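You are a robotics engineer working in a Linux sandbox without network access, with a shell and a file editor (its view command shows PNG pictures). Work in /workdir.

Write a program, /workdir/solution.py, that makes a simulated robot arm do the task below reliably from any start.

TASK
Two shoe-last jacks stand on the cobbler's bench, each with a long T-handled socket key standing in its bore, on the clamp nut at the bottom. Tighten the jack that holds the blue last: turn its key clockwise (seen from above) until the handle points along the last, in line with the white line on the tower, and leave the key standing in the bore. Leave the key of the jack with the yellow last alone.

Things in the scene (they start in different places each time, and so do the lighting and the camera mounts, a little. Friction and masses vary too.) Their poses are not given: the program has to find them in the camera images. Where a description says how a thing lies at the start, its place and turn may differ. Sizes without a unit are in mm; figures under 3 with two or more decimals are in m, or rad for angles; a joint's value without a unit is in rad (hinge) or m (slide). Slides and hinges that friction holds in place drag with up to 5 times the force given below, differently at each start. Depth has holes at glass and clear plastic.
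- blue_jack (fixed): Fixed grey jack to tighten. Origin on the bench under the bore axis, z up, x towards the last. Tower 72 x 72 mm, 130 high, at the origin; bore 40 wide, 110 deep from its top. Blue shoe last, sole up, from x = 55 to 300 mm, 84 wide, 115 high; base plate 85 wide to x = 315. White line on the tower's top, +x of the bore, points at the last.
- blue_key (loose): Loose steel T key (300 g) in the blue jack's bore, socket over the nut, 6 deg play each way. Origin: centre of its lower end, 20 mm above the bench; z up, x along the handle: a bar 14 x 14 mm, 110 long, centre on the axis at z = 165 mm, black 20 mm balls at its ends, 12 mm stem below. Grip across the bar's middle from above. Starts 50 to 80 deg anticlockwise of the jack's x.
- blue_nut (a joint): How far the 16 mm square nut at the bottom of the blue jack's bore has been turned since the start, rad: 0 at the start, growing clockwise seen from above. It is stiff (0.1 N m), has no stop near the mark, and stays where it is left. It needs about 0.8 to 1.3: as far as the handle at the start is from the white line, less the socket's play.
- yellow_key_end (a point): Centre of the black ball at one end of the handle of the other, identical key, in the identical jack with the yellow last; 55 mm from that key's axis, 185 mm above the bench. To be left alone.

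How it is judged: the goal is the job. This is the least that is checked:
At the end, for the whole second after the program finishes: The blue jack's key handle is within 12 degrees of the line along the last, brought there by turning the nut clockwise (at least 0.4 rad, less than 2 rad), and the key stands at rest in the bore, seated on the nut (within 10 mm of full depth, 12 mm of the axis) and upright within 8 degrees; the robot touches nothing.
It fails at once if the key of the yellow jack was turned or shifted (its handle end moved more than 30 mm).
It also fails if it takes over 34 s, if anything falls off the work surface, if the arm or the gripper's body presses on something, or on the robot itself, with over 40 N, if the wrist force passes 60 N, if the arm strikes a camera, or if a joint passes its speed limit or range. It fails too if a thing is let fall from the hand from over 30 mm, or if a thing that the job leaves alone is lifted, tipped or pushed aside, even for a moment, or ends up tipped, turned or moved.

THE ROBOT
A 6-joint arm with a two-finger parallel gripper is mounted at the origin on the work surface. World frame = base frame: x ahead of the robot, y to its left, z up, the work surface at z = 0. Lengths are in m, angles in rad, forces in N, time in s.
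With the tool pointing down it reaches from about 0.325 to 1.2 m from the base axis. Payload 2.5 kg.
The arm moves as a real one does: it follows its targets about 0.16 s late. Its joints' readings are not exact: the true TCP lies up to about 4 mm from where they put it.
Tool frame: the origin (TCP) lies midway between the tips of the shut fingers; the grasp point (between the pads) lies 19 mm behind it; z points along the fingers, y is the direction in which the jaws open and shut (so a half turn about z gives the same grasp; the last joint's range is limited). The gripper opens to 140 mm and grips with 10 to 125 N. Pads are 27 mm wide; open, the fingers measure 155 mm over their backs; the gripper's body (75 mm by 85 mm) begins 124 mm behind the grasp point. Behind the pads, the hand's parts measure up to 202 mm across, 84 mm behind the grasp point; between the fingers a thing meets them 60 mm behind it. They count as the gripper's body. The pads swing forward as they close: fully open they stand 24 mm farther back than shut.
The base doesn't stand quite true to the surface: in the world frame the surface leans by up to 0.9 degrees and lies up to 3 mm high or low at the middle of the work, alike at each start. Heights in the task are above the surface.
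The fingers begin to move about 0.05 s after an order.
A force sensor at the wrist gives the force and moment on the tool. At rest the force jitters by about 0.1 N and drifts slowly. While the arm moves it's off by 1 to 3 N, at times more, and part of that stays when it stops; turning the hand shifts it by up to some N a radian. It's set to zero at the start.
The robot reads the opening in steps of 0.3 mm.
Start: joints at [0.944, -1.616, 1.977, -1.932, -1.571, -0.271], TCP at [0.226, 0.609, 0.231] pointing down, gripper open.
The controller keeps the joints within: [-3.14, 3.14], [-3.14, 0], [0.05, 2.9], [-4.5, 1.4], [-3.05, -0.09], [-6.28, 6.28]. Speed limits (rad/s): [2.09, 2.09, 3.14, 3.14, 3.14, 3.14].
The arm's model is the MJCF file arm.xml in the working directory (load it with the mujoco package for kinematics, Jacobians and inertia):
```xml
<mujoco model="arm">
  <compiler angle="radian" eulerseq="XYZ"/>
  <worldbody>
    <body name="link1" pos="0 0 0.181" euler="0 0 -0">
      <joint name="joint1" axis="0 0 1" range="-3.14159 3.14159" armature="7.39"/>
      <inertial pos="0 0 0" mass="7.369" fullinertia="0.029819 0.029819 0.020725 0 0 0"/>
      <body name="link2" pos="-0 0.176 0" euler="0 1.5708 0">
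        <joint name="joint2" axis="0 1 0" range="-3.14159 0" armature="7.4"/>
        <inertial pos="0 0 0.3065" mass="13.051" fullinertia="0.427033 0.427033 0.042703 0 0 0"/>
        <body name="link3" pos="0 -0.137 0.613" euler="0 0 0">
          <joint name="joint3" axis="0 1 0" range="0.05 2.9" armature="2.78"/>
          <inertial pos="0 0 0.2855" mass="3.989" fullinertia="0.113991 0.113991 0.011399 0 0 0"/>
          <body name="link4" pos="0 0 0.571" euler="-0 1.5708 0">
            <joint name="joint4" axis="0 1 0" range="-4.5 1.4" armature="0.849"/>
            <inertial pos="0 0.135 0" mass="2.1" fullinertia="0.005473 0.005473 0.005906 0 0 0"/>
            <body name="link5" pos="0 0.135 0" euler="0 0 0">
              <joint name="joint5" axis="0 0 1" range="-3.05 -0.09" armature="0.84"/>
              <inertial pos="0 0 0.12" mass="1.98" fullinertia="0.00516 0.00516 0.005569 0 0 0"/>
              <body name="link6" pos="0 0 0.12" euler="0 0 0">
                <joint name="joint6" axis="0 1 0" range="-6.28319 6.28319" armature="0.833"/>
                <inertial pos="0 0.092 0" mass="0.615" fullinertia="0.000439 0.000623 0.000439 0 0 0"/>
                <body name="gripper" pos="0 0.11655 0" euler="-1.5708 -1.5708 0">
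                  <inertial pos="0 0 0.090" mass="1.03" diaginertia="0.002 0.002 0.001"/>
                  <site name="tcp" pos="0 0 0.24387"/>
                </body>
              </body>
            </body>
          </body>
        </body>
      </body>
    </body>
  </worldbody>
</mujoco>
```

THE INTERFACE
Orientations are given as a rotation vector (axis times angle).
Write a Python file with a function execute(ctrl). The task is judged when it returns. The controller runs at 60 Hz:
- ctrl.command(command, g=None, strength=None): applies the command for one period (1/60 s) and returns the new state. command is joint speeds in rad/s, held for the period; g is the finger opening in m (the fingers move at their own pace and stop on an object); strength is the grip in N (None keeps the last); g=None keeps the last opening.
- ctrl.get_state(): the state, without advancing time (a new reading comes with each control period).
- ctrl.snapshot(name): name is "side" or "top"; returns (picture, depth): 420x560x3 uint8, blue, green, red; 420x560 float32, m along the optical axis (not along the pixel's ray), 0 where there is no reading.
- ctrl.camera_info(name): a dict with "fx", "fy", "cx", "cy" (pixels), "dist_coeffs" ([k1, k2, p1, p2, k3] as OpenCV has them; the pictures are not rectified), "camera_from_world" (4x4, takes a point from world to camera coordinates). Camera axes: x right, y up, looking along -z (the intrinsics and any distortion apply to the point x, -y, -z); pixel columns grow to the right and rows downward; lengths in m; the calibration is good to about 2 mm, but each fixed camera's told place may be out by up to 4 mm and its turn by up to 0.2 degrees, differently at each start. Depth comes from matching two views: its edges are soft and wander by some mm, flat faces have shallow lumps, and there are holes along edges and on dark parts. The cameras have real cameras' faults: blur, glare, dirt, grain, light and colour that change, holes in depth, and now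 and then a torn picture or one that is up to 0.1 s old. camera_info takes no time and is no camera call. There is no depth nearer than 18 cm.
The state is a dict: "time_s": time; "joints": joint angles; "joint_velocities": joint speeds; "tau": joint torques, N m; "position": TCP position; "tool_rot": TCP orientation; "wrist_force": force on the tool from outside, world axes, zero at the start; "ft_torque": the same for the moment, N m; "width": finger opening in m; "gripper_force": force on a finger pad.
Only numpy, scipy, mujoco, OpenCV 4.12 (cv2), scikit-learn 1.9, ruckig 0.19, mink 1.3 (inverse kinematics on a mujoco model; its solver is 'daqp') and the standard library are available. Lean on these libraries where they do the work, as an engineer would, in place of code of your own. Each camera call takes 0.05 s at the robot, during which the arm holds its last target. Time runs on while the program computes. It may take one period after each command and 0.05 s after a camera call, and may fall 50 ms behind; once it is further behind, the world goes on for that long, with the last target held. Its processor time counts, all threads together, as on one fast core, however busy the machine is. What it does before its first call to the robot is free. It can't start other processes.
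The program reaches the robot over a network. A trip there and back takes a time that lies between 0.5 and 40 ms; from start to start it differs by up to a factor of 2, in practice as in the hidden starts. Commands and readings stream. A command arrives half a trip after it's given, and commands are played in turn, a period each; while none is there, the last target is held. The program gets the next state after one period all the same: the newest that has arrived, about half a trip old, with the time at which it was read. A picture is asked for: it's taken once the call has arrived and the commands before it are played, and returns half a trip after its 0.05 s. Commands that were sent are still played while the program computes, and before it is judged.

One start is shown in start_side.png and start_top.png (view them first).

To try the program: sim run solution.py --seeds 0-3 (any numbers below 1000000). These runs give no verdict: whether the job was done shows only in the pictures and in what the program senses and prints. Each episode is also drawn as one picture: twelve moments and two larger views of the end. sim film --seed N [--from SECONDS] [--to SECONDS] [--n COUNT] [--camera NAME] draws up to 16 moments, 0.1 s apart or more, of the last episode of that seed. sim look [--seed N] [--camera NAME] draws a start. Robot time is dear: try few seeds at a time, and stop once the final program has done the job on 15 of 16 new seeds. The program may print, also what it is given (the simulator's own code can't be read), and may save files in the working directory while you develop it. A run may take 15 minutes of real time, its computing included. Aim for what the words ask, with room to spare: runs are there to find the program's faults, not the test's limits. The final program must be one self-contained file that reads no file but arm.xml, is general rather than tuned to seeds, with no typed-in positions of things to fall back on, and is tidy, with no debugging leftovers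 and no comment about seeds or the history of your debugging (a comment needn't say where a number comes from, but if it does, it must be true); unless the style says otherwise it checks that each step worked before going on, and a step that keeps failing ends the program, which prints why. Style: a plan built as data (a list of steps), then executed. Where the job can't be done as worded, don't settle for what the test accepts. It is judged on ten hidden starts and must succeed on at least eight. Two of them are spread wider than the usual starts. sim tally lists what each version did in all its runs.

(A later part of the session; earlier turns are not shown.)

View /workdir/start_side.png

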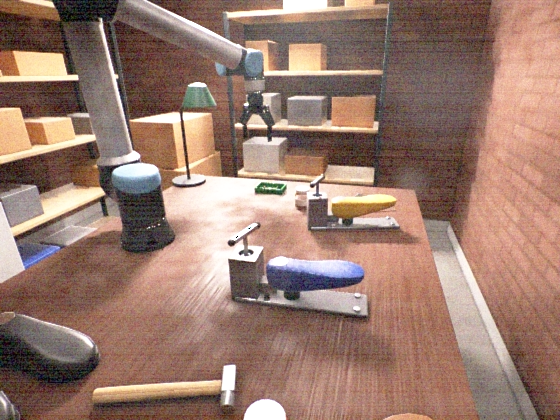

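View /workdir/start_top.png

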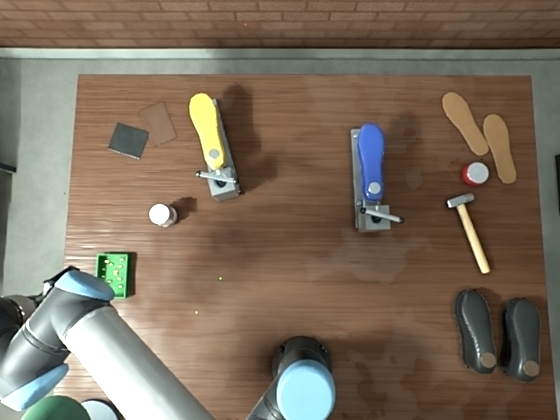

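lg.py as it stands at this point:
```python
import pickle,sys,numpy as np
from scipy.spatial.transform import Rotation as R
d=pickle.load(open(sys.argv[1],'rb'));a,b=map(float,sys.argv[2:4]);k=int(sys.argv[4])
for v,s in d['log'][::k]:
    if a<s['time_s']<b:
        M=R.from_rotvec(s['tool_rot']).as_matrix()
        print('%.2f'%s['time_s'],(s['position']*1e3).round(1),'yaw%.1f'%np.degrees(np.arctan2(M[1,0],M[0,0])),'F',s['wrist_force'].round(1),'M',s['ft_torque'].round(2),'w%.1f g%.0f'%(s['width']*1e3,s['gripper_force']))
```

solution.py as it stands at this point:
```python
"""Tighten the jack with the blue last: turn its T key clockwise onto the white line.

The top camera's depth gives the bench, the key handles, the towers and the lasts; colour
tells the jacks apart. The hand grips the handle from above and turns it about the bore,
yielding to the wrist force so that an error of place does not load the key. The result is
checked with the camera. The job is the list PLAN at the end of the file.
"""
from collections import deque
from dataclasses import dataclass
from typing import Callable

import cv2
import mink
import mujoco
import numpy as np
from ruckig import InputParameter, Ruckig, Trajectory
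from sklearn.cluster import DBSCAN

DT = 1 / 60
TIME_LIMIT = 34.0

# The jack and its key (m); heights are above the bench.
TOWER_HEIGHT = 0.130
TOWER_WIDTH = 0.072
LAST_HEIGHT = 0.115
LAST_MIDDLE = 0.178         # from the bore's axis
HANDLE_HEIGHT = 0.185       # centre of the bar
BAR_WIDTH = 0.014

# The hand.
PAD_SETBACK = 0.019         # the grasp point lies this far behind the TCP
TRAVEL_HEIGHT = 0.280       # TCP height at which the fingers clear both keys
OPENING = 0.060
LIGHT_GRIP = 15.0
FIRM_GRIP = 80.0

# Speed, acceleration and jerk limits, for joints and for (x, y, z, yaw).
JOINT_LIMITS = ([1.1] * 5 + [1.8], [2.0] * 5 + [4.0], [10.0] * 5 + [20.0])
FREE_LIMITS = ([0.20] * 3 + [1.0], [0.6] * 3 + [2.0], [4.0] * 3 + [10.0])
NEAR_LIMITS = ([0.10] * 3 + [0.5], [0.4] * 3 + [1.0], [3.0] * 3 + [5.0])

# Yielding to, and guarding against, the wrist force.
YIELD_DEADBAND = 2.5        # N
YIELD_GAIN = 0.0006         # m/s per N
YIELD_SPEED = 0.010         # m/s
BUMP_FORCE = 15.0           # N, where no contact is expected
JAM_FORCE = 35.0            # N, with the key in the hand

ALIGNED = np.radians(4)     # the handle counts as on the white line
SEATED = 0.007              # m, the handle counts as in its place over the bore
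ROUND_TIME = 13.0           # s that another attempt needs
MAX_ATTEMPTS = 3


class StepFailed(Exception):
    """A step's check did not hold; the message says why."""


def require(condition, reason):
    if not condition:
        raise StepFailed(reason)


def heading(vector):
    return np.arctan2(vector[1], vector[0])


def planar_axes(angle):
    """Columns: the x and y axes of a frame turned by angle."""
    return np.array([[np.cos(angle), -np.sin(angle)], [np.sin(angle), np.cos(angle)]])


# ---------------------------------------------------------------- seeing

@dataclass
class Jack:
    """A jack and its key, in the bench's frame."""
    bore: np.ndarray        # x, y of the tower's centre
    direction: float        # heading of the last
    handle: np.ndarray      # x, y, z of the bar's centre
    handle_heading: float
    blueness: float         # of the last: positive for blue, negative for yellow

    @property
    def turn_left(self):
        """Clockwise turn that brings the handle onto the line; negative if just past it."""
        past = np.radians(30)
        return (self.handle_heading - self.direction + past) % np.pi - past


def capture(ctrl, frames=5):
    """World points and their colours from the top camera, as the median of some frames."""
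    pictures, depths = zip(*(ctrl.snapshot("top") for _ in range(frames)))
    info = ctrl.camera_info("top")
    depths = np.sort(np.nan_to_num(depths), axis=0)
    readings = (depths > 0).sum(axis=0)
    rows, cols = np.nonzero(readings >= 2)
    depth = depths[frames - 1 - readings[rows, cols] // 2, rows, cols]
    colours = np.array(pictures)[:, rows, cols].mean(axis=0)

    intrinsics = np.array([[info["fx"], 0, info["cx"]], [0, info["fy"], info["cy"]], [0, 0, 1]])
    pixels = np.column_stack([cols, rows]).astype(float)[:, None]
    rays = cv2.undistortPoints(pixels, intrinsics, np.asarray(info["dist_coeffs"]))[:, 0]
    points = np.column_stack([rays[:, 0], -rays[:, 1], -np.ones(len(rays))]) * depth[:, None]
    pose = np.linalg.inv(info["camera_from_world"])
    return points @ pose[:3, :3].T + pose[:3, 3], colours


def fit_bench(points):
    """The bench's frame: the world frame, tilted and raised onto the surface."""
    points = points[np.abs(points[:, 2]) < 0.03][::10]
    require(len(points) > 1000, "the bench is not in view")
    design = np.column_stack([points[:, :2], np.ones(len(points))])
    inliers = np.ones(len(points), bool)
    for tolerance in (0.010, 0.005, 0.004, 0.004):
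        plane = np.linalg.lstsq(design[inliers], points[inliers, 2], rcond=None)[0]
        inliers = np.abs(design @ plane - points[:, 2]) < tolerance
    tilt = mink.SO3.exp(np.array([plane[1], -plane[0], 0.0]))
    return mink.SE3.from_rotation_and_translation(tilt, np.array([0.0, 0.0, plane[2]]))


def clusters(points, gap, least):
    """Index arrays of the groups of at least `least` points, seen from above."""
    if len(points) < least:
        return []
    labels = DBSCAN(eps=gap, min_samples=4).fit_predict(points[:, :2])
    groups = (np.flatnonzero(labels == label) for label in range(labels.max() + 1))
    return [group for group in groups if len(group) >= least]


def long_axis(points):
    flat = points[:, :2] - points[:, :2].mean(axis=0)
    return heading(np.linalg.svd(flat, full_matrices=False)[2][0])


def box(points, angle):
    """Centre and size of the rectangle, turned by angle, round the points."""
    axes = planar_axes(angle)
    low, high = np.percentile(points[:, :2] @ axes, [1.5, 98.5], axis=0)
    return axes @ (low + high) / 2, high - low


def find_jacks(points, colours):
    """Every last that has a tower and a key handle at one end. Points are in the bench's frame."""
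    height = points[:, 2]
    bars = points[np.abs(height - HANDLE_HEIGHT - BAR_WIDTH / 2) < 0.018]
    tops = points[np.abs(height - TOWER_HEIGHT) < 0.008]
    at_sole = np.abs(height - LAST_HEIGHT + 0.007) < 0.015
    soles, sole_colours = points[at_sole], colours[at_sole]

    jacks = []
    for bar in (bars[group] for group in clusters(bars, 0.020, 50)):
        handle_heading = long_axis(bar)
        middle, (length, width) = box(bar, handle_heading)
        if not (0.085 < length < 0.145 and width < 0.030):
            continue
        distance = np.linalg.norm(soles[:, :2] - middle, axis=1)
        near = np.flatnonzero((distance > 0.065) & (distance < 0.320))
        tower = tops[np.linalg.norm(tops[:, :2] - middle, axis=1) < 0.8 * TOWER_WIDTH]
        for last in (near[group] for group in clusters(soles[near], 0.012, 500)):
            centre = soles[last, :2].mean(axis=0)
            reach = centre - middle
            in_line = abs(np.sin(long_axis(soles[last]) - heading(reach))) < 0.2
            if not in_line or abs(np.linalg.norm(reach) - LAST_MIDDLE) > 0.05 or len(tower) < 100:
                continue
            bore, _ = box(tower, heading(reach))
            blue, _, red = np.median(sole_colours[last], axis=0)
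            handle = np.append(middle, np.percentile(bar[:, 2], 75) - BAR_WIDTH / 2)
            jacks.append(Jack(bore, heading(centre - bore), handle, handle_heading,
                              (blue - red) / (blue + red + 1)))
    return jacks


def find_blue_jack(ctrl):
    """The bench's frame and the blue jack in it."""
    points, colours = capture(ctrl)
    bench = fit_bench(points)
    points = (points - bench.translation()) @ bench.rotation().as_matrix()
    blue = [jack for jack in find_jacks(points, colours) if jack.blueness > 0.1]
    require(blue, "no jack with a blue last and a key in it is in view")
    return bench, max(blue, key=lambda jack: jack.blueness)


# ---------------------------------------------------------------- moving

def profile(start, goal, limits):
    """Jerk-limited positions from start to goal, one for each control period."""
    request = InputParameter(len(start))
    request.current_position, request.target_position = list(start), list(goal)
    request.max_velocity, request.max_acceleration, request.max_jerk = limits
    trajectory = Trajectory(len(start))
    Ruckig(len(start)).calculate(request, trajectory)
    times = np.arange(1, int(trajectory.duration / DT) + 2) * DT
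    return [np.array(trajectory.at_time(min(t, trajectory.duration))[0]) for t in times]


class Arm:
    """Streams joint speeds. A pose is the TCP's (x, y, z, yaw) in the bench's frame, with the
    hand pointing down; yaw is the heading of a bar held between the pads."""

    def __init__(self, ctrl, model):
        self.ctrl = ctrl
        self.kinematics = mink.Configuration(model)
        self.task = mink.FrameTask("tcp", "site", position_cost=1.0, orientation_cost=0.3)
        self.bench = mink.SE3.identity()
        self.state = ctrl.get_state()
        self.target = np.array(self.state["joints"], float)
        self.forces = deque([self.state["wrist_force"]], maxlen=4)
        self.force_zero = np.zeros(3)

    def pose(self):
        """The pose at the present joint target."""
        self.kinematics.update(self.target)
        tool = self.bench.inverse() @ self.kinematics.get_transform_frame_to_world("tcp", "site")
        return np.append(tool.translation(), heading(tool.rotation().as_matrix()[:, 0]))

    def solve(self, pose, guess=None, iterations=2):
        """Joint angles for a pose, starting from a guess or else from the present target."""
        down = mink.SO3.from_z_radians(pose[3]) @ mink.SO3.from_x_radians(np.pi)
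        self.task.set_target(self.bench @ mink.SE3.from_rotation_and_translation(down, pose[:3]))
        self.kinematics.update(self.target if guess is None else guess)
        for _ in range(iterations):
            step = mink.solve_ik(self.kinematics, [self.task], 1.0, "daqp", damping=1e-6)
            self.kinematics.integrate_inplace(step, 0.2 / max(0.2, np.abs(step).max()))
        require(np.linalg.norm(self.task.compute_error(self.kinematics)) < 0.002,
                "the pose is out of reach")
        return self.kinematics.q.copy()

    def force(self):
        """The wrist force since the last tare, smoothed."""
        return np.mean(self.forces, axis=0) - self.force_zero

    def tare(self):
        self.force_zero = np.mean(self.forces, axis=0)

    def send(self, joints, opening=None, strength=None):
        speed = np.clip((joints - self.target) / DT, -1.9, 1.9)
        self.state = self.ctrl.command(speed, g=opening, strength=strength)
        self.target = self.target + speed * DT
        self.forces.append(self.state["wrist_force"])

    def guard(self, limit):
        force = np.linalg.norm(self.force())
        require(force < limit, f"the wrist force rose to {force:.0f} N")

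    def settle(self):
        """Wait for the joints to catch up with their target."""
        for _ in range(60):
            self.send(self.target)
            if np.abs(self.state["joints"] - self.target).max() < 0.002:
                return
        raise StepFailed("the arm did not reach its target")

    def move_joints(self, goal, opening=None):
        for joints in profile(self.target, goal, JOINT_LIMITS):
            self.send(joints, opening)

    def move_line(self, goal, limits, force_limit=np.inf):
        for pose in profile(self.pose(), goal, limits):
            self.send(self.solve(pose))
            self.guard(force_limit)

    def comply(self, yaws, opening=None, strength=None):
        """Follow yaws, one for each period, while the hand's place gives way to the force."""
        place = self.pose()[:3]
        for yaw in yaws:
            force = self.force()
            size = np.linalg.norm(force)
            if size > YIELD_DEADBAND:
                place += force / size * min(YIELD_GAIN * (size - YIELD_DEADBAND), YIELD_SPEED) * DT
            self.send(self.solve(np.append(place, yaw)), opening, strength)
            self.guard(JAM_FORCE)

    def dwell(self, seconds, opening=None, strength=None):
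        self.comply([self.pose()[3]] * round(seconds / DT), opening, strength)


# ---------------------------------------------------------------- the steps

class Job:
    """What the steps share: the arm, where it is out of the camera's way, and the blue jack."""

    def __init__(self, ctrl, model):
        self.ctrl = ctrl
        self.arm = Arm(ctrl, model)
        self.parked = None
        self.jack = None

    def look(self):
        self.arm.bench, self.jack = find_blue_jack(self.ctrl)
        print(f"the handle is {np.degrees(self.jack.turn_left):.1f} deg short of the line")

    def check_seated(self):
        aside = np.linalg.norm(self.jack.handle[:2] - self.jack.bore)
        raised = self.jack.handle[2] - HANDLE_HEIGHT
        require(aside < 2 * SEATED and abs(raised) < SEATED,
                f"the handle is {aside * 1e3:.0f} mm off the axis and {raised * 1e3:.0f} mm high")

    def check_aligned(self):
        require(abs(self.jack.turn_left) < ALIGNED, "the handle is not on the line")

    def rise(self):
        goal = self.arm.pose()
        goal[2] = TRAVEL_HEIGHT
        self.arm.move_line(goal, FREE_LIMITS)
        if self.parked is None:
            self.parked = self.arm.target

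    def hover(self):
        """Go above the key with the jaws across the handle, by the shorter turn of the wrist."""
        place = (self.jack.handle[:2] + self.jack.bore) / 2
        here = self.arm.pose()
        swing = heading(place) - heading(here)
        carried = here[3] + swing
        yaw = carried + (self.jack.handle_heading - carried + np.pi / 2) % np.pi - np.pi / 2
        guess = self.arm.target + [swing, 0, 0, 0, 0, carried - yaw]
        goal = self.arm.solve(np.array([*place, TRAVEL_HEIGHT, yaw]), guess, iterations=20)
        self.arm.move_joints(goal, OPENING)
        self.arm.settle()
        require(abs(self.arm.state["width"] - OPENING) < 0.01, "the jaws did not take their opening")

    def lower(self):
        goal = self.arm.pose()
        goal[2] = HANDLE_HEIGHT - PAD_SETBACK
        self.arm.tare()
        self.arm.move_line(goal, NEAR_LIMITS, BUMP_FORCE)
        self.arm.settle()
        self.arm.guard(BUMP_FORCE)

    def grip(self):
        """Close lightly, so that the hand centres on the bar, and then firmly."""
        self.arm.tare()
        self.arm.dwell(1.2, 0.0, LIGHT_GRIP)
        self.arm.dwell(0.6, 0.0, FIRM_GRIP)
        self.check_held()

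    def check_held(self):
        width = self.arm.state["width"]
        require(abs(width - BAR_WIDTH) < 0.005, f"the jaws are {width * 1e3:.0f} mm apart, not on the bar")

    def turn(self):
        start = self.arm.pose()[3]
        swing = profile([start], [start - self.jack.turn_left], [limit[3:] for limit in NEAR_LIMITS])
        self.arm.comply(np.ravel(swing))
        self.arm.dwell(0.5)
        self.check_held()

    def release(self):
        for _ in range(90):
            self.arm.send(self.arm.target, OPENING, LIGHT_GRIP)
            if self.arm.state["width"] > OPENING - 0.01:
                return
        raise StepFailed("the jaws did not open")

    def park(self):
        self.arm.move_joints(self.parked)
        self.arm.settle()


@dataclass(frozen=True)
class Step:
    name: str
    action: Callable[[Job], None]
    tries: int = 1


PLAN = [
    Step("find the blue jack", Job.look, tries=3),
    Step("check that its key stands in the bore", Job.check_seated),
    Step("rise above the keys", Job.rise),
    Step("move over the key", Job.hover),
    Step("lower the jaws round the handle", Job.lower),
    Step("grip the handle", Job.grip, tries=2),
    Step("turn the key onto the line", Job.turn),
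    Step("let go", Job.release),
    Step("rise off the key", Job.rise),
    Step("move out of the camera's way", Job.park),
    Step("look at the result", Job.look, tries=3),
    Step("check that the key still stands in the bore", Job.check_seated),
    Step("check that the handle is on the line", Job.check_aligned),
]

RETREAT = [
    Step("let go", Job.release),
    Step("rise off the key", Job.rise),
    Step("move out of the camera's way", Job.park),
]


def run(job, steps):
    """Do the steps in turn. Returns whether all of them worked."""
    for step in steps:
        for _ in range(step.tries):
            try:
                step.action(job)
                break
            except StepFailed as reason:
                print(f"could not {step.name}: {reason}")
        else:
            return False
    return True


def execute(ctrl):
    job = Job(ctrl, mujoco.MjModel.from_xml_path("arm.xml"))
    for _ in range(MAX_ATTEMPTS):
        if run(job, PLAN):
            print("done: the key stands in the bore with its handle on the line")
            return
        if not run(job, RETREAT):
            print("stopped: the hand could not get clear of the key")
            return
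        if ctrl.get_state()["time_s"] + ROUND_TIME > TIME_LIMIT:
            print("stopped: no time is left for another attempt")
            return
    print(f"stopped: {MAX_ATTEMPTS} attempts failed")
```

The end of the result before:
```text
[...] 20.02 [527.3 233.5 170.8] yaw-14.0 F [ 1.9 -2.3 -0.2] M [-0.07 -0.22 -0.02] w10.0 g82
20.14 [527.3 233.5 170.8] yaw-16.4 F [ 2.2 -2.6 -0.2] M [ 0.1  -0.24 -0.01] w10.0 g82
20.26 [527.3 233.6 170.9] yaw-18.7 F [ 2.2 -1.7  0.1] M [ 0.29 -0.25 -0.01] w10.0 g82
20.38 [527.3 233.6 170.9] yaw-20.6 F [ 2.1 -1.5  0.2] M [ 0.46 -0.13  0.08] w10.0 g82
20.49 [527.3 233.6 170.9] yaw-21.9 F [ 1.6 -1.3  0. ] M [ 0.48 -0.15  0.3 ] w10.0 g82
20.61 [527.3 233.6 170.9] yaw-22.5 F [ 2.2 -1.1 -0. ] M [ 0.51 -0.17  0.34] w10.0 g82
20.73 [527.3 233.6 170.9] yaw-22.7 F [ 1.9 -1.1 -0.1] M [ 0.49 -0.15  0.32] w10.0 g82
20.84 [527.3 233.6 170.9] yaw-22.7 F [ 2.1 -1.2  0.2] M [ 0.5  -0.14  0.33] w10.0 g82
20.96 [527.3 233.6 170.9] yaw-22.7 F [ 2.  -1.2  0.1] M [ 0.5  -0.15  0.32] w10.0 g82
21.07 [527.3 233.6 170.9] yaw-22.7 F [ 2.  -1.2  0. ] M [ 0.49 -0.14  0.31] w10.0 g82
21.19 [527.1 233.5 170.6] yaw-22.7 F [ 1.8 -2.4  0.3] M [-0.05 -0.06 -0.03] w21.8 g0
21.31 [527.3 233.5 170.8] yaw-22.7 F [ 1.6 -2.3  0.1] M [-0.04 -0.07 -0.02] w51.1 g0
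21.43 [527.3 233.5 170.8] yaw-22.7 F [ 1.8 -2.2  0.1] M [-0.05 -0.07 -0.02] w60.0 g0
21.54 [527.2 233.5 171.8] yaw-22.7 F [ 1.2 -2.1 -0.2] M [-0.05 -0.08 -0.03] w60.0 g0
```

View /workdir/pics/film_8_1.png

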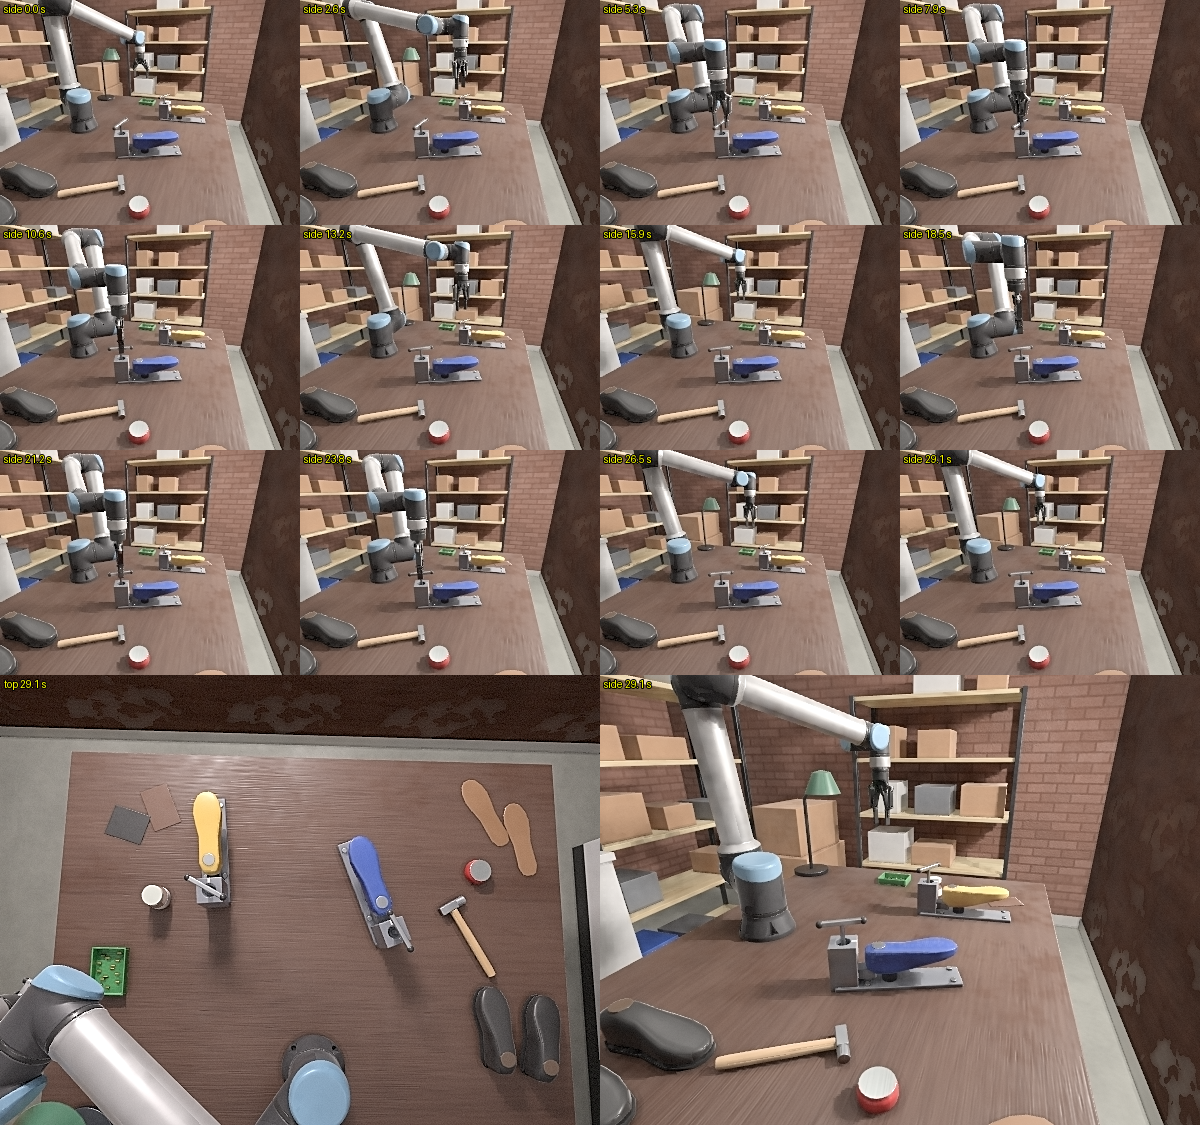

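```bash
cd /workdir; python3 - <<'E'
s=open('solution.py').read()
def rep(a,b):
    global s
    assert s.count(a)==1,a
    s=s.replace(a,b)
rep('''YIELD_DEADBAND = 2.5        # N
YIELD_GAIN = 0.0006         # m/s per N
''','''SOCKET_LEVER = 0.42         # m, roughly, from the wrist sensor down to a held key's socket
YIELD_DEADBAND = np.array([0.3, 0.3, 6.0])      # N
YIELD_GAIN = np.array([0.0012, 0.0012, 0.0004])  # m/s per N
''')
rep("# Yielding to, and guarding against, the wrist force.","# Yielding to, and guarding against, the load on the wrist.")
rep("LIGHT_GRIP = 15.0\nFIRM_GRIP = 80.0","LIGHT_GRIP = 10.0\nFIRM_GRIP = 60.0")
rep("BAR_WIDTH = 0.014\n","BAR_WIDTH = 0.014\nOVERTURN = np.radians(4)    # within the socket's play, so that coming back leaves the nut alone\n")
rep('''        self.forces = deque([self.state["wrist_force"]], maxlen=4)
        self.force_zero = np.zeros(3)
''','''        self.wrenches = deque([np.zeros(6)], maxlen=4)
        self.wrench_zero = np.zeros(6)
''')
rep('''    def force(self):
        """The wrist force since the last tare, smoothed."""
        return np.mean(self.forces, axis=0) - self.force_zero

    def tare(self):
        self.force_zero = np.mean(self.forces, axis=0)
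''','''    def wrench(self):
        """The wrist's force and moment since the last tare, smoothed."""
        return np.mean(self.wrenches, axis=0) - self.wrench_zero

    def tare(self):
        self.wrench_zero = np.mean(self.wrenches, axis=0)
''')
rep('''self.forces.append(self.state["wrist_force"])''','''self.wrenches.append(np.append(self.state["wrist_force"], self.state["ft_torque"]))''')
rep("np.linalg.norm(self.force())\n","np.linalg.norm(self.wrench()[:3])\n")
rep('''        """Follow yaws, one for each period, while the hand's place gives way to the force."""''',
'''        """Follow yaws, one for each period, while the hand's place gives way to the load on the
        key's socket. The side load is taken from the moment, which drifts less than the force."""''')
rep('''            force = self.force()
            size = np.linalg.norm(force)
            if size > YIELD_DEADBAND:
                place += force / size * min(YIELD_GAIN * (size - YIELD_DEADBAND), YIELD_SPEED) * DT
''','''            _, _, force_z, moment_x, moment_y, _ = self.wrench()
            load = np.array([-moment_y / SOCKET_LEVER, moment_x / SOCKET_LEVER, force_z])
            excess = load - np.clip(load, -YIELD_DEADBAND, YIELD_DEADBAND)
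            place += np.clip(YIELD_GAIN * excess, -YIELD_SPEED, YIELD_SPEED) * DT
''')
rep('''    def dwell(self,''','''    def twist(self, angle):
        """Turn the hand anticlockwise by angle, giving way as it goes."""
        start = self.pose()[3]
        self.comply(np.ravel(profile([start], [start + angle], TWIST_LIMITS)))

    def dwell(self,''')
rep("for joints and for (x, y, z, yaw).","for the joints, for (x, y, z, yaw) and for yaw alone.")
rep("[3.0] * 3 + [5.0])\n","[3.0] * 3 + [5.0])\nTWIST_LIMITS = ([0.55], [1.5], [8.0])\n")
rep("self.arm.dwell(1.2, 0.0, LIGHT_GRIP)\n        self.arm.dwell(0.6,","self.arm.dwell(0.8, 0.0, LIGHT_GRIP)\n        self.arm.dwell(0.4,")
rep("abs(width - BAR_WIDTH) < 0.005,","0.5 < width / BAR_WIDTH < 1.4,")
rep('''        start = self.arm.pose()[3]
        swing = profile([start], [start - self.jack.turn_left], [limit[3:] for limit in NEAR_LIMITS])
        self.arm.comply(np.ravel(swing))
        self.arm.dwell(0.5)
        self.check_held()

    def release(self):
''','''        self.arm.twist(-self.jack.turn_left - OVERTURN)
        self.arm.dwell(0.2)
        self.check_held()

    def unload(self):
        """Come back onto the line and slacken the grip: a key let go under load springs back."""
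        self.arm.twist(OVERTURN)
        self.arm.dwell(0.3)
        self.arm.dwell(0.4, strength=LIGHT_GRIP)
        self.check_held()

    def release(self):
        """Ease the pads off the bar, then open."""
        for opening in self.arm.state["width"] + np.linspace(0.0, 0.008, 24):
            self.arm.send(self.arm.target, min(opening, OPENING), LIGHT_GRIP)
''')
rep('''    Step("turn the key onto the line", Job.turn),
''','''    Step("turn the key just past the line", Job.turn),
    Step("unload the key on the line", Job.unload),
''')
open('solution.py','w').write(s)
E
cat solution.py wrap_tail.py > dev.py; sim run dev.py --seeds 0-1 | grep -v Jack; python3 lg.py data/r84950.pkl 4.5 11.5 7
```

```text
seed 0: ran (15.46 s, 0.25 s of it while the program computed)
  peaks (forces smoothed over 0.04 s; joint_speed as a share of its limit): {'wrist_N': 6.87, 'joint_speed': 0.51}
  printed:
    the handle is 74.3 deg short of the line
    the handle is 1.8 deg short of the line
    done: the key stands in the bore with its handle on the line
    data/r84950.pkl [0.0, 0.4, 0.4, 1.2, 2.9, 4.5, 5.7, 9.0, 10.3, 10.9, 12.0, 13.8, 14.2, 14.2]
seed 1: ran (16.75 s, 0.23 s of it while the program computed)
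  peaks (forces smoothed over 0.04 s; joint_speed as a share of its limit): {'wrist_N': 4.55, 'joint_speed': 0.53}
  printed:
    the handle is 60.3 deg short of the line
    the handle is 0.3 deg short of the line
    done: the key stands in the bore with its handle on the line
    data/r34177.pkl [0.0, 0.4, 0.4, 1.1, 3.8, 5.4, 6.6, 9.4, 10.8, 11.4, 12.4, 15.1, 15.4, 15.4]
seed 0 drawn, picture: /workdir/pics/film_10_0.png
seed 1 drawn, picture: /workdir/pics/film_10_1.png
2 run
4.62 [528.  232.  170.6] yaw51.9 F [ 0.5 -0.3 -0.1] M [ 0.03 -0.03 -0.01] w56.0 g0
4.73 [528.1 232.  170.4] yaw51.9 F [ 0.6 -0.2  0.1] M [ 0.02 -0.03 -0.01] w27.2 g0
4.85 [528.2 232.  170.5] yaw51.9 F [ 0.6 -0.4  1.2] M [-0.03 -0.12 -0.  ] w13.4 g13
4.97 [528.2 232.  170.5] yaw51.9 F [ 0.8 -0.2  0.8] M [-0.01 -0.12 -0.01] w13.4 g13
5.08 [528.2 232.  170.5] yaw51.9 F [ 0.8 -0.2  0.8] M [-0.02 -0.12  0.01] w13.4 g13
5.20 [528.2 232.  170.5] yaw51.9 F [ 0.7 -0.2  0.7] M [-0.01 -0.12 -0.  ] w13.4 g13
5.32 [528.2 232.  170.5] yaw51.9 F [ 0.7 -0.3  0.8] M [-0.01 -0.13 -0.  ] w13.4 g13
5.43 [528.4 232.  170.7] yaw51.9 F [1.1 0.  2.7] M [ 0.06 -0.24 -0.01] w11.0 g62
5.55 [528.4 232.  170.7] yaw51.9 F [ 1.2 -0.1  2.3] M [ 0.05 -0.3  -0.01] w11.0 g62
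5.67 [528.4 232.  170.7] yaw51.9 F [ 1.2 -0.   2.3] M [ 0.08 -0.27 -0.  ] w11.0 g62
5.78 [528.4 232.  170.7] yaw51.9 F [ 1.1 -0.1  2.2] M [ 0.09 -0.23  0.01] w11.0 g62
5.90 [528.4 232.  170.7] yaw51.9 F [ 1.  -0.1  2.3] M [ 0.09 -0.2  -0.01] w11.0 g62
6.02 [528.4 232.  170.7] yaw51.6 F [0.9 0.1 2.5] M [ 0.06 -0.13 -0.  ] w11.0 g62
6.13 [528.4 232.  170.7] yaw50.6 F [ 0.2 -0.2  2.5] M [0.01 0.01 0.01] w11.0 g62
6.25 [528.4 232.  170.7] yaw48.5 F [-0.8 -0.4  3.7] M [0.08 0.4  0.02] w11.0 g62
6.37 [528.3 232.  170.7] yaw45.5 F [-0.9 -0.4  4. ] M [0.09 0.58 0.37] w11.0 g62
6.48 [528.2 232.1 170.7] yaw42.0 F [-1.3 -0.2  4. ] M [0.2  0.62 0.38] w11.0 g62
6.60 [528.1 232.1 170.7] yaw38.4 F [-0.8 -0.1  3.7] M [0.31 0.57 0.38] w11.0 g62
6.72 [527.9 232.2 170.7] yaw34.8 F [0.5 0.1 4.5] M [0.44 0.51 0.37] w11.0 g62
6.83 [527.8 232.2 170.7] yaw31.1 F [0.4 0.2 4. ] M [0.52 0.46 0.37] w11.0 g62
6.95 [527.6 232.3 170.7] yaw27.4 F [0.  0.6 4. ] M [0.56 0.4  0.37] w11.0 g62
7.07 [527.5 232.4 170.7] yaw23.7 F [0.1 0.4 3.9] M [0.58 0.37 0.37] w11.0 g62
7.18 [527.4 232.6 170.7] yaw20.0 F [0.3 1.  4. ] M [0.6  0.32 0.38] w11.0 g62
7.30 [527.3 232.7 170.7] yaw16.4 F [0.7 0.2 3. ] M [0.58 0.31 0.38] w11.0 g62
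7.42 [527.2 232.8 170.7] yaw12.7 F [0.2 0.5 3.6] M [0.61 0.28 0.38] w11.0 g62
7.53 [527.2 233.  170.7] yaw9.0 F [1.2 0.7 3.1] M [0.62 0.26 0.39] w11.0 g62
7.65 [527.1 233.1 170.7] yaw5.3 F [ 0.5 -0.2  2.9] M [0.63 0.23 0.38] w11.0 g62
7.77 [527.1 233.3 170.7] yaw1.7 F [0.8 0.4 3.2] M [0.64 0.19 0.37] w11.0 g62
7.88 [527.  233.5 170.7] yaw-2.0 F [1.4 0.4 3.8] M [0.65 0.17 0.37] w11.0 g62
8.00 [527.  233.6 170.7] yaw-5.7 F [ 0.7 -0.6  3. ] M [0.65 0.15 0.37] w11.0 g62
8.12 [527.  233.8 170.7] yaw-9.4 F [ 1.  -0.1  3.2] M [0.66 0.11 0.37] w11.0 g62
8.23 [526.9 234.  170.7] yaw-13.0 F [ 1.3 -0.4  3.5] M [0.66 0.08 0.36] w11.0 g62
8.35 [526.9 234.1 170.7] yaw-16.7 F [ 0.9 -1.6  3.4] M [0.65 0.04 0.36] w11.0 g62
8.47 [526.9 234.3 170.7] yaw-20.2 F [ 1.  -1.   2.6] M [0.64 0.01 0.35] w11.0 g62
8.58 [526.9 234.5 170.7] yaw-23.1 F [ 1.7 -0.9  2. ] M [ 0.6  -0.03  0.35] w11.0 g62
8.70 [526.9 234.6 170.7] yaw-25.1 F [ 1.7 -1.7  2.7] M [ 0.54 -0.05  0.36] w11.0 g62
8.82 [526.9 234.7 170.7] yaw-26.0 F [ 1.8 -1.3  2. ] M [ 0.45 -0.06  0.35] w11.0 g62
8.93 [526.9 234.9 170.7] yaw-26.3 F [ 1.5 -1.7  2.4] M [ 0.35 -0.09  0.35] w11.0 g62
9.05 [526.9 234.9 170.7] yaw-26.4 F [ 1.7 -2.   2.4] M [ 0.29 -0.09  0.34] w11.0 g62
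9.17 [527.  235.  170.7] yaw-26.3 F [ 1.8 -2.1  2.4] M [ 0.22 -0.09  0.33] w11.0 g62
9.28 [527.  235.  170.7] yaw-26.0 F [ 1.9 -2.1  2.5] M [ 0.22 -0.1   0.17] w11.0 g62
9.40 [526.9 235.1 170.7] yaw-25.1 F [ 1.3 -2.1  2.9] M [ 0.18 -0.03  0.04] w11.0 g62
9.52 [526.9 235.1 170.7] yaw-23.9 F [ 1.4 -2.1  2.3] M [ 0.11 -0.   -0.03] w11.0 g62
9.63 [526.9 235.1 170.7] yaw-22.9 F [ 2.  -2.4  2.7] M [ 0.1  -0.01 -0.04] w11.0 g62
9.75 [526.9 235.1 170.7] yaw-22.5 F [ 1.5 -2.6  2.6] M [ 0.08 -0.01 -0.04] w11.0 g62
9.87 [526.9 235.1 170.7] yaw-22.4 F [ 1.6 -2.4  2.5] M [ 0.09 -0.02 -0.05] w11.0 g62
9.98 [526.9 235.1 170.7] yaw-22.4 F [ 1.6 -2.3  2.6] M [ 0.09 -0.03 -0.05] w11.0 g62
10.10 [526.9 235.1 170.7] yaw-22.4 F [ 1.6 -2.5  2.7] M [ 0.09 -0.02 -0.03] w11.0 g62
10.22 [526.9 235.1 170.7] yaw-22.4 F [ 1.6 -2.5  2.7] M [ 0.09 -0.03 -0.03] w11.0 g62
10.33 [526.9 235.1 170.7] yaw-22.4 F [ 1.7 -2.4  2.6] M [ 0.09 -0.02 -0.03] w11.0 g62
10.45 [526.9 235.1 170.7] yaw-22.4 F [ 1.8 -2.2 -1.4] M [ 0.1  -0.05 -0.03] w11.6 g52
10.57 [526.7 235.  170.4] yaw-22.4 F [ 1.8 -2.8 -1.3] M [-0.02 -0.16 -0.04] w14.0 g2
10.68 [526.7 235.  170.4] yaw-22.4 F [ 1.7 -2.7  0.2] M [-0.07 -0.07 -0.03] w16.4 g0
10.80 [526.7 235.  170.4] yaw-22.4 F [ 1.6 -2.7  0. ] M [-0.06 -0.07 -0.03] w18.8 g0
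10.92 [526.7 235.  170.4] yaw-22.4 F [ 1.7 -2.7  0.2] M [-0.07 -0.06 -0.03] w43.3 g0
11.03 [526.7 235.  170.4] yaw-22.4 F [ 1.6 -2.7  0.2] M [-0.06 -0.07 -0.03] w60.0 g0
11.15 [526.7 235.  170.8] yaw-22.4 F [ 1.3 -2.6 -0.6] M [-0.06 -0.06 -0.03] w60.0 g0
11.27 [526.6 235.  174.4] yaw-22.4 F [ 1.2 -2.6 -0.5] M [-0.05 -0.06 -0.02] w60.0 g0
11.38 [526.6 235.1 184.6] yaw-22.4 F [ 1.4 -3.1 -1.1] M [-0.05 -0.07 -0.02] w60.0 g0
```

```bash
cd /workdir; python3 - <<'E'
s=open('solution.py').read()
def rep(a,b):
    global s
    assert s.count(a)==1,a
    s=s.replace(a,b)
rep('''"""Come back onto the line and slacken the grip: a key let go under load springs back."""
        self.arm.twist(OVERTURN)
        self.arm.dwell(0.3)
        self.arm.dwell(0.4, strength=LIGHT_GRIP)
''','''"""Come back onto the line, freeing the socket: a key let go under load springs back."""
        self.arm.twist(OVERTURN)
        self.arm.dwell(0.5)
''')
rep('Job.grip, tries=2)','Job.grip)')
rep("ROUND_TIME = 13.0           # s that another attempt needs","ATTEMPT_TIME = 16.5         # s allowed for another attempt")
rep("+ ROUND_TIME >","+ ATTEMPT_TIME >")
rep("yielding to the wrist force so","yielding to the load on the wrist so")
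rep("does not load the key","does not bind the key")
rep('''SEATED = 0.007              # m, the handle counts as in its place over the bore
''','''SEATED_ASIDE = 0.012        # m, of the handle's centre from the bore's axis
SEATED_HEIGHT = 0.007       # m, of the handle from its height with the socket on the nut
''')
rep("aside < 2 * SEATED and abs(raised) < SEATED,","aside < SEATED_ASIDE and abs(raised) < SEATED_HEIGHT,")
rep('''        print(f"the handle is {np.degrees(self.jack.turn_left):.1f} deg short of the line")

    def check_seated(self):
        aside = np.linalg.norm(self.jack.handle[:2] - self.jack.bore)
        raised = self.jack.handle[2] - HANDLE_HEIGHT
        require(aside < SEATED_ASIDE and abs(raised) < SEATED_HEIGHT,
                f"the handle is {aside * 1e3:.0f} mm off the axis and {raised * 1e3:.0f} mm high")
''','''        print(f"the handle is {np.degrees(self.jack.turn_left):.1f} deg short of the line, "
              f"{self.jack.aside * 1e3:.1f} mm off the axis and {self.jack.raised * 1e3:.1f} mm high")

    def check_seated(self):
        require(self.jack.aside < SEATED_ASIDE and abs(self.jack.raised) < SEATED_HEIGHT,
                "the key is not seated upright on the nut")
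''')
rep('''% np.pi - past

''','''% np.pi - past

    @property
    def aside(self):
        return np.linalg.norm(self.handle[:2] - self.bore)

    @property
    def raised(self):
        return self.handle[2] - HANDLE_HEIGHT

''')
rep('''SOCKET_LEVER = 0.42         # m, roughly, from the wrist sensor down to a held key's socket
YIELD_DEADBAND = np.array([0.3, 0.3, 6.0])      # N
YIELD_GAIN = np.array([0.0012, 0.0012, 0.0004])  # m/s per N
''','''YIELD_DEADBAND = np.array([0.3, 0.3, 6.0])          # N
YIELD_GAIN = np.array([0.0012, 0.0012, 0.0004])     # m/s per N
SOCKET_LEVER = 0.42         # m, roughly, from the wrist sensor down to a held key's socket
''')
open('solution.py','w').write(s)
E
sim run solution.py --seeds 100-103
```

```text
seed 100: ran (14.63 s, 0.21 s of it while the program computed)
  peaks (forces smoothed over 0.04 s; joint_speed as a share of its limit): {'wrist_N': 7.21, 'joint_speed': 0.42}
  printed:
    the handle is 71.1 deg short of the line, 3.3 mm off the axis and -0.1 mm high
    the handle is 2.2 deg short of the line, 3.6 mm off the axis and -0.9 mm high
    done: the key stands in the bore with its handle on the line
seed 101: ran (16.41 s, 0.23 s of it while the program computed)
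  peaks (forces smoothed over 0.04 s; joint_speed as a share of its limit): {'wrist_N': 5.64, 'joint_speed': 0.53}
  printed:
    the handle is 64.0 deg short of the line, 1.9 mm off the axis and -0.9 mm high
    the handle is -0.3 deg short of the line, 2.1 mm off the axis and -0.4 mm high
    done: the key stands in the bore with its handle on the line
seed 102: ran (15.04 s, 0.21 s of it while the program computed)
  peaks (forces smoothed over 0.04 s; joint_speed as a share of its limit): {'wrist_N': 6.73, 'joint_speed': 0.46}
  printed:
    the handle is 75.5 deg short of the line, 1.4 mm off the axis and 0.4 mm high
    the handle is -0.1 deg short of the line, 2.6 mm off the axis and -0.2 mm high
    done: the key stands in the bore with its handle on the line
seed 103: ran (31.42 s, 0.48 s of it while the program computed)
  peaks (forces smoothed over 0.04 s; joint_speed as a share of its limit): {'wrist_N': 6.1, 'joint_speed': 0.53}
  printed:
    the handle is 61.6 deg short of the line, 3.3 mm off the axis and -0.4 mm high
    the handle is 4.0 deg short of the line, 13.8 mm off the axis and -0.6 mm high
    could not check that the key still stands in the bore: the key is not seated upright on the nut
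    the handle is 4.0 deg short of the line, 13.2 mm off the axis and -0.5 mm high
    could not check that its key stands in the bore: the key is not seated upright on the nut
    the handle is 0.0 deg short of the line, 2.9 mm off the axis and -0.8 mm high
    the handle is 3.9 deg short of the line, 13.6 mm off the axis and -0.8 mm high
    could not check that the key still stands in the bore: the key is not seated upright on the nut
    stopped: no time is left for another attempt
seed 100 drawn, picture: /workdir/pics/film_14_100.png
seed 101 drawn, picture: /workdir/pics/film_14_101.png
seed 102 drawn, picture: /workdir/pics/film_14_102.png
seed 103 drawn, picture: /workdir/pics/film_14_103.png
4 run
```

```bash
cd /workdir; cat solution.py wrap_tail.py > dev.py; sim run dev.py --seeds 103
```

View /workdir/pics/film_14_103.png

```text
seed 103: ran (16.66 s, 0.22 s of it while the program computed)
  peaks (forces smoothed over 0.04 s; joint_speed as a share of its limit): {'wrist_N': 6.1, 'joint_speed': 0.53}
  printed:
    the handle is 61.6 deg short of the line, 3.3 mm off the axis and -0.4 mm high
        Jack(bore=array([ 0.52321027, -0.37902233]), direction=np.float64(0.30489047881756176), handle=array([ 0.52591605, -0.38083142,  0.18460123]), handle_heading=np.float64(-1.762367182052242), blueness=np.float64(0.3423225096312604))
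    the handle is 0.3 deg short of the line, 3.5 mm off the axis and -0.8 mm high
        Jack(bore=array([ 0.52444717, -0.38062577]), direction=np.float64(0.3154369677918081), handle=array([ 0.5235108 , -0.38403245,  0.18420063]), handle_heading=np.float64(-2.820366431380304), blueness=np.float64(0.3404488232074439))
    done: the key stands in the bore with its handle on the line
    data/r43399.pkl [0.0, 0.4, 0.4, 1.1, 3.8, 5.4, 6.6, 9.5, 10.6, 11.2, 12.3, 15.0, 15.4, 15.4]
seed 103 drawn, picture: /workdir/pics/film_15_103.png
1 run
```

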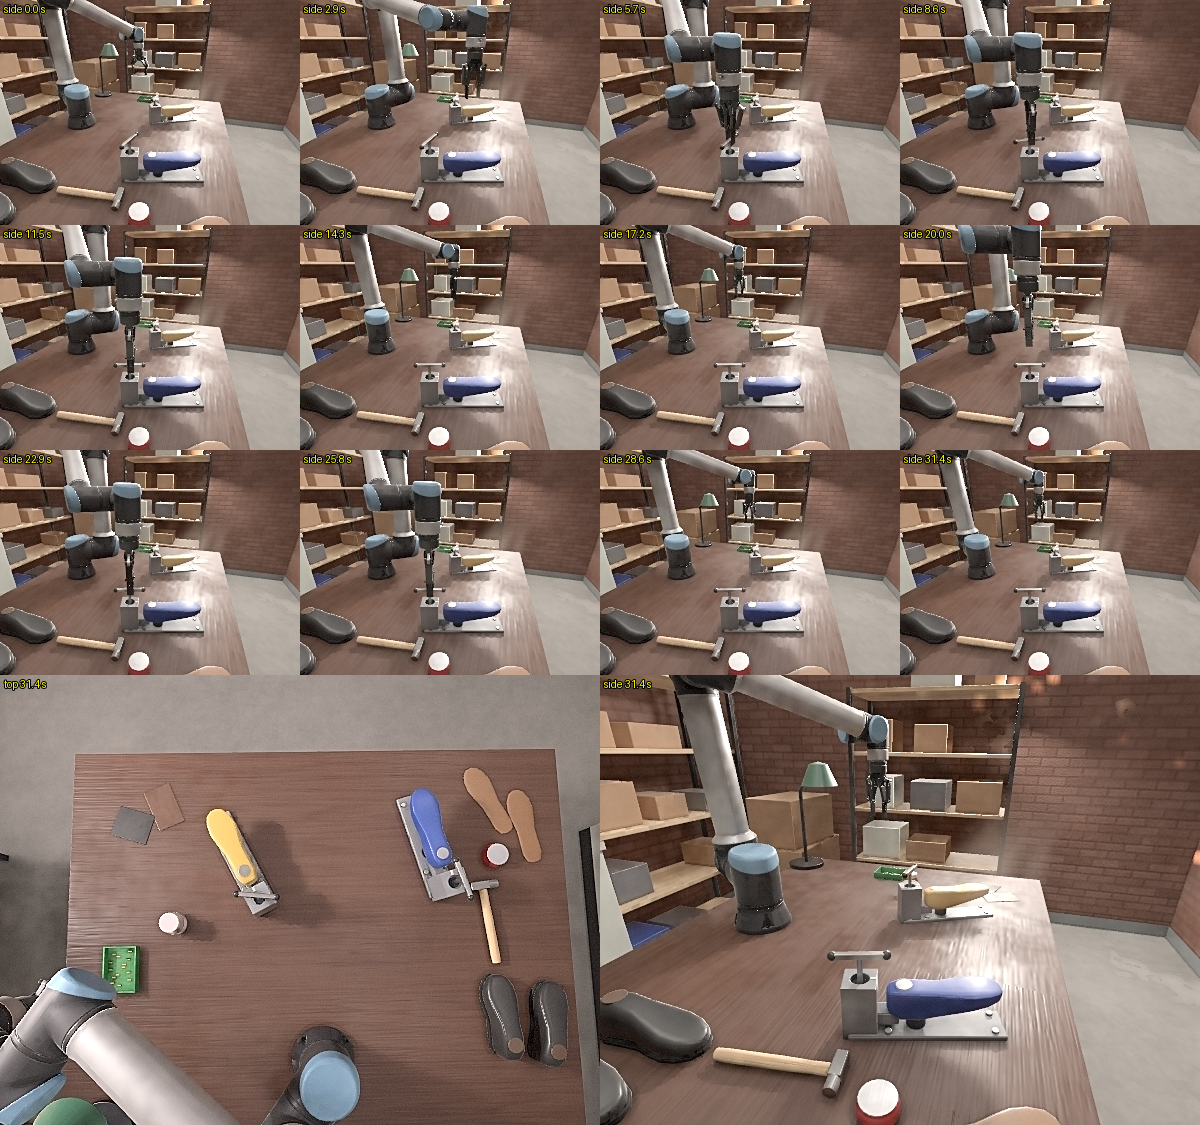

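```bash
cd /workdir; cat > v3.py <<'E'
import pickle,glob,numpy as np,cv2,solution as S
class C:
    def __init__(s,sn,info): s.sn=list(sn);s.info=info
    def snapshot(s,n): return s.sn.pop(0)
    def camera_info(s,n): return s.info
T=[]
for f in sorted(glob.glob('data/r*.pkl')):
    d=pickle.load(open(f,'rb'))
    for i in(0,5):
        sn=d['snaps'][i:i+5]
        b,j=S.find_blue_jack(C(sn,d['info']));P,_=S.capture(C(sn,d['info']));P=(P-b.translation())@b.rotation().as_matrix()
        J=(P[:,:2]-j.bore)@S.planar_axes(j.direction);im=np.full((500,500,3),255,np.uint8)
        for m,c in((abs(P[:,2]-.192)<.018,(0,0,255)),(abs(P[:,2]-.13)<.008,(0,0,0)),(abs(P[:,2]-.108)<.013,(255,150,0))):
            for p in J[m&(abs(J)<.083).all(1)]: cv2.circle(im,(int(250+p[0]*3000),int(250-p[1]*3000)),2,c,-1)
        cv2.rectangle(im,(142,142),(358,358),(0,180,0));T.append(im)
cv2.imwrite('a.png',np.vstack([np.hstack(T[0::2]),np.hstack(T[1::2])]))
E
python3 v3.py
```

View /workdir/a.png

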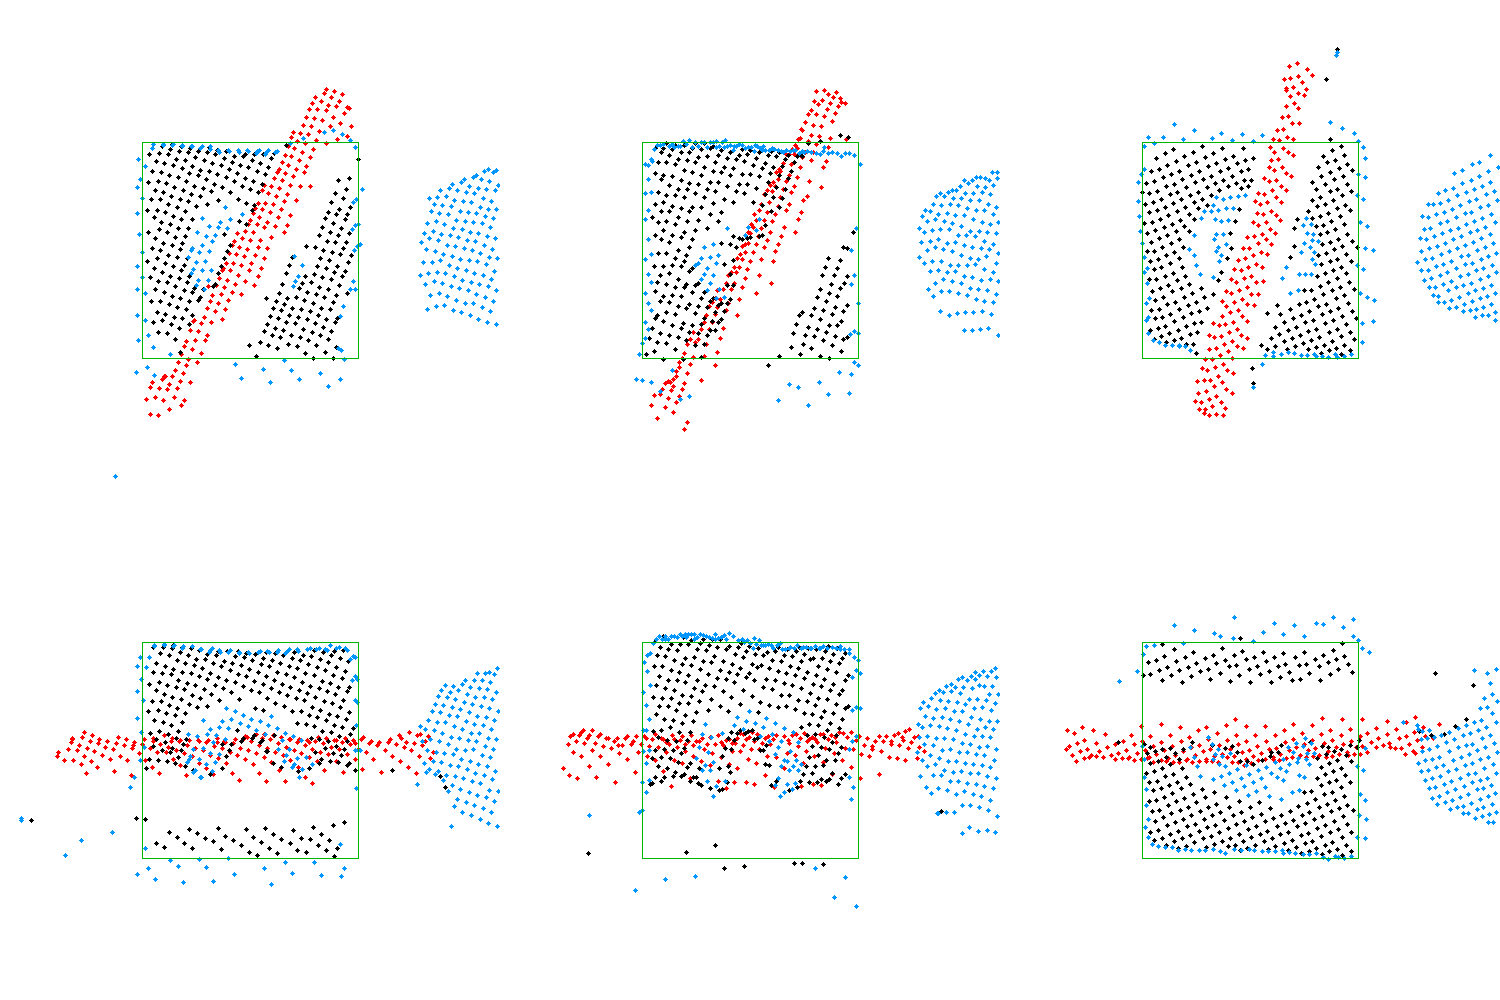

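```bash
cd /workdir; python3 - <<'E'
s=open('solution.py').read()
def rep(a,b):
    global s
    assert s.count(a)==1,a
    s=s.replace(a,b)
rep('''"""World points and their colours from the top camera, as the median of some frames."""''',
'''"""World points and their colours, from some frames of the top camera, and its place."""''')
rep("pose[:3, 3], colours\n","pose[:3, 3], colours, pose[:3, 3]\n")
rep('''def find_jacks(points, colours):
''','''def tower_centre(top, angle, camera):
    """Centre of a tower's top, from the two edges nearer the camera: the handle can hide the others."""
    axes = planar_axes(angle)
    axes *= np.where((camera[:2] - top[:, :2].mean(axis=0)) @ axes < 0, -1, 1)
    edges = np.percentile(top[:, :2] @ axes, 96, axis=0) + EDGE_INSET
    return axes @ (edges - TOWER_WIDTH / 2)


def find_jacks(points, colours, camera):
''')
rep("bore, _ = box(tower, heading(reach))","bore = tower_centre(tower, heading(reach), camera)")
rep("points, colours = capture(ctrl)","points, colours, camera = capture(ctrl)")
rep("    blue = [jack for jack in find_jacks(points, colours) if","    camera = bench.inverse().apply(camera)\n    blue = [jack for jack in find_jacks(points, colours, camera) if")
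rep("BAR_WIDTH = 0.014\n","BAR_WIDTH = 0.014\nEDGE_INSET = 0.004          # the tower's outer depth points lie about this far inside its edge\n")
open('solution.py','w').write(s)
E
cat > v4.py <<'E'
import pickle,glob,numpy as np,solution as S
class C:
    def __init__(s,sn,info): s.sn=list(sn);s.info=info
    def snapshot(s,n): return s.sn.pop(0)
    def camera_info(s,n): return s.info
sets=[]
for f in sorted(glob.glob('data/*.pkl')):
    d=pickle.load(open(f,'rb'))
    if 'snaps' in d: sets+=[(f,d['snaps'][i:i+5],d['info']) for i in(0,5)]
    else: sets.append((f,d['top'][:5],d['top_info']))
for f,sn,info in sets:
    P,c,cam=S.capture(C(sn,info));b=S.fit_bench(P);P=(P-b.translation())@b.rotation().as_matrix()
    for j in S.find_jacks(P,c,b.inverse().apply(cam)):
        A=S.planar_axes(j.direction)
        print(f,'blue%.2f'%j.blueness,(j.bore*1e3).round(1),'handle-bore, towards camera',((j.handle[:2]-j.bore)@A*np.sign((cam[:2]-j.bore)@A)*1e3).round(1),'dir %.1f left %.1f'%tuple(np.degrees([j.direction,j.turn_left])))
E
python3 v4.py
```

```text
data/p0.pkl blue-0.27 [501.4 190. ] handle-bore, towards camera [-1.7 -0.6] dir -16.1 left 61.1
data/p0.pkl blue0.45 [ 408.7 -177.1] handle-bore, towards camera [2.1 0.4] dir 4.6 left 62.0
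data/p1.pkl blue-0.19 [511.6 310.1] handle-bore, towards camera [-1.6 -0.9] dir 4.8 left 57.2
data/p1.pkl blue0.43 [ 403.1 -214.8] handle-bore, towards camera [ 0.5 -1.5] dir 21.2 left 60.5
data/p2.pkl blue-0.23 [ 593.4 -191. ] handle-bore, towards camera [-3.1 -2.7] dir 5.9 left 77.8
data/p2.pkl blue0.40 [525.  229.9] handle-bore, towards camera [-2.8 -2.8] dir -22.4 left 74.3
data/p3.pkl blue-0.42 [ 522.5 -256.8] handle-bore, towards camera [-4.  -2.5] dir -17.1 left 78.1
data/p3.pkl blue0.42 [489.1 311.2] handle-bore, towards camera [ 2.2 -2.2] dir -19.2 left 64.5
data/p4.pkl blue-0.39 [ 579.6 -286. ] handle-bore, towards camera [-4.7 -2.8] dir -6.5 left 79.4
data/p4.pkl blue0.43 [539.6 290.8] handle-bore, towards camera [-0.8 -2.3] dir -19.5 left 63.7
data/p5.pkl blue-0.06 [575.6 307.4] handle-bore, towards camera [-1.9 -1.1] dir -16.8 left 64.0
data/p5.pkl blue0.41 [ 514.2 -268.7] handle-bore, towards camera [-2.7 -3.6] dir -9.9 left 64.9
data/r34177.pkl blue-0.19 [511.6 310.1] handle-bore, towards camera [-1.6 -0.9] dir 4.8 left 57.2
data/r34177.pkl blue0.43 [ 403.1 -214.8] handle-bore, towards camera [ 0.5 -1.5] dir 21.2 left 60.5
data/r34177.pkl blue-0.19 [511.9 310.3] handle-bore, towards camera [-0.7 -0.5] dir 4.8 left 57.4
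data/r34177.pkl blue0.43 [ 403.3 -214.4] handle-bore, towards camera [-1.  -3.3] dir 21.1 left 0.5
data/r43399.pkl blue0.34 [ 523.4 -376.7] handle-bore, towards camera [-1.3 -4.7] dir 16.8 left 62.2
data/r43399.pkl blue-0.20 [482.6 188.9] handle-bore, towards camera [-2.8  1.4] dir 26.4 left 58.1
data/r43399.pkl blue0.34 [ 524.7 -376.7] handle-bore, towards camera [ 3.2 -6.7] dir 16.9 left 1.5
data/r43399.pkl blue-0.20 [482.4 189.9] handle-bore, towards camera [-2.5  3.5] dir 26.2 left 57.5
data/r84950.pkl blue-0.23 [ 593.4 -191. ] handle-bore, towards camera [-3.1 -2.7] dir 5.9 left 77.8
data/r84950.pkl blue0.40 [525.  229.9] handle-bore, towards camera [-2.8 -2.8] dir -22.4 left 74.3
data/r84950.pkl blue-0.23 [ 593.2 -190.9] handle-bore, towards camera [-3.5 -2.9] dir 5.9 left 77.5
data/r84950.pkl blue0.40 [525.  229.5] handle-bore, towards camera [ 0.1 -3.3] dir -22.4 left 1.6
```

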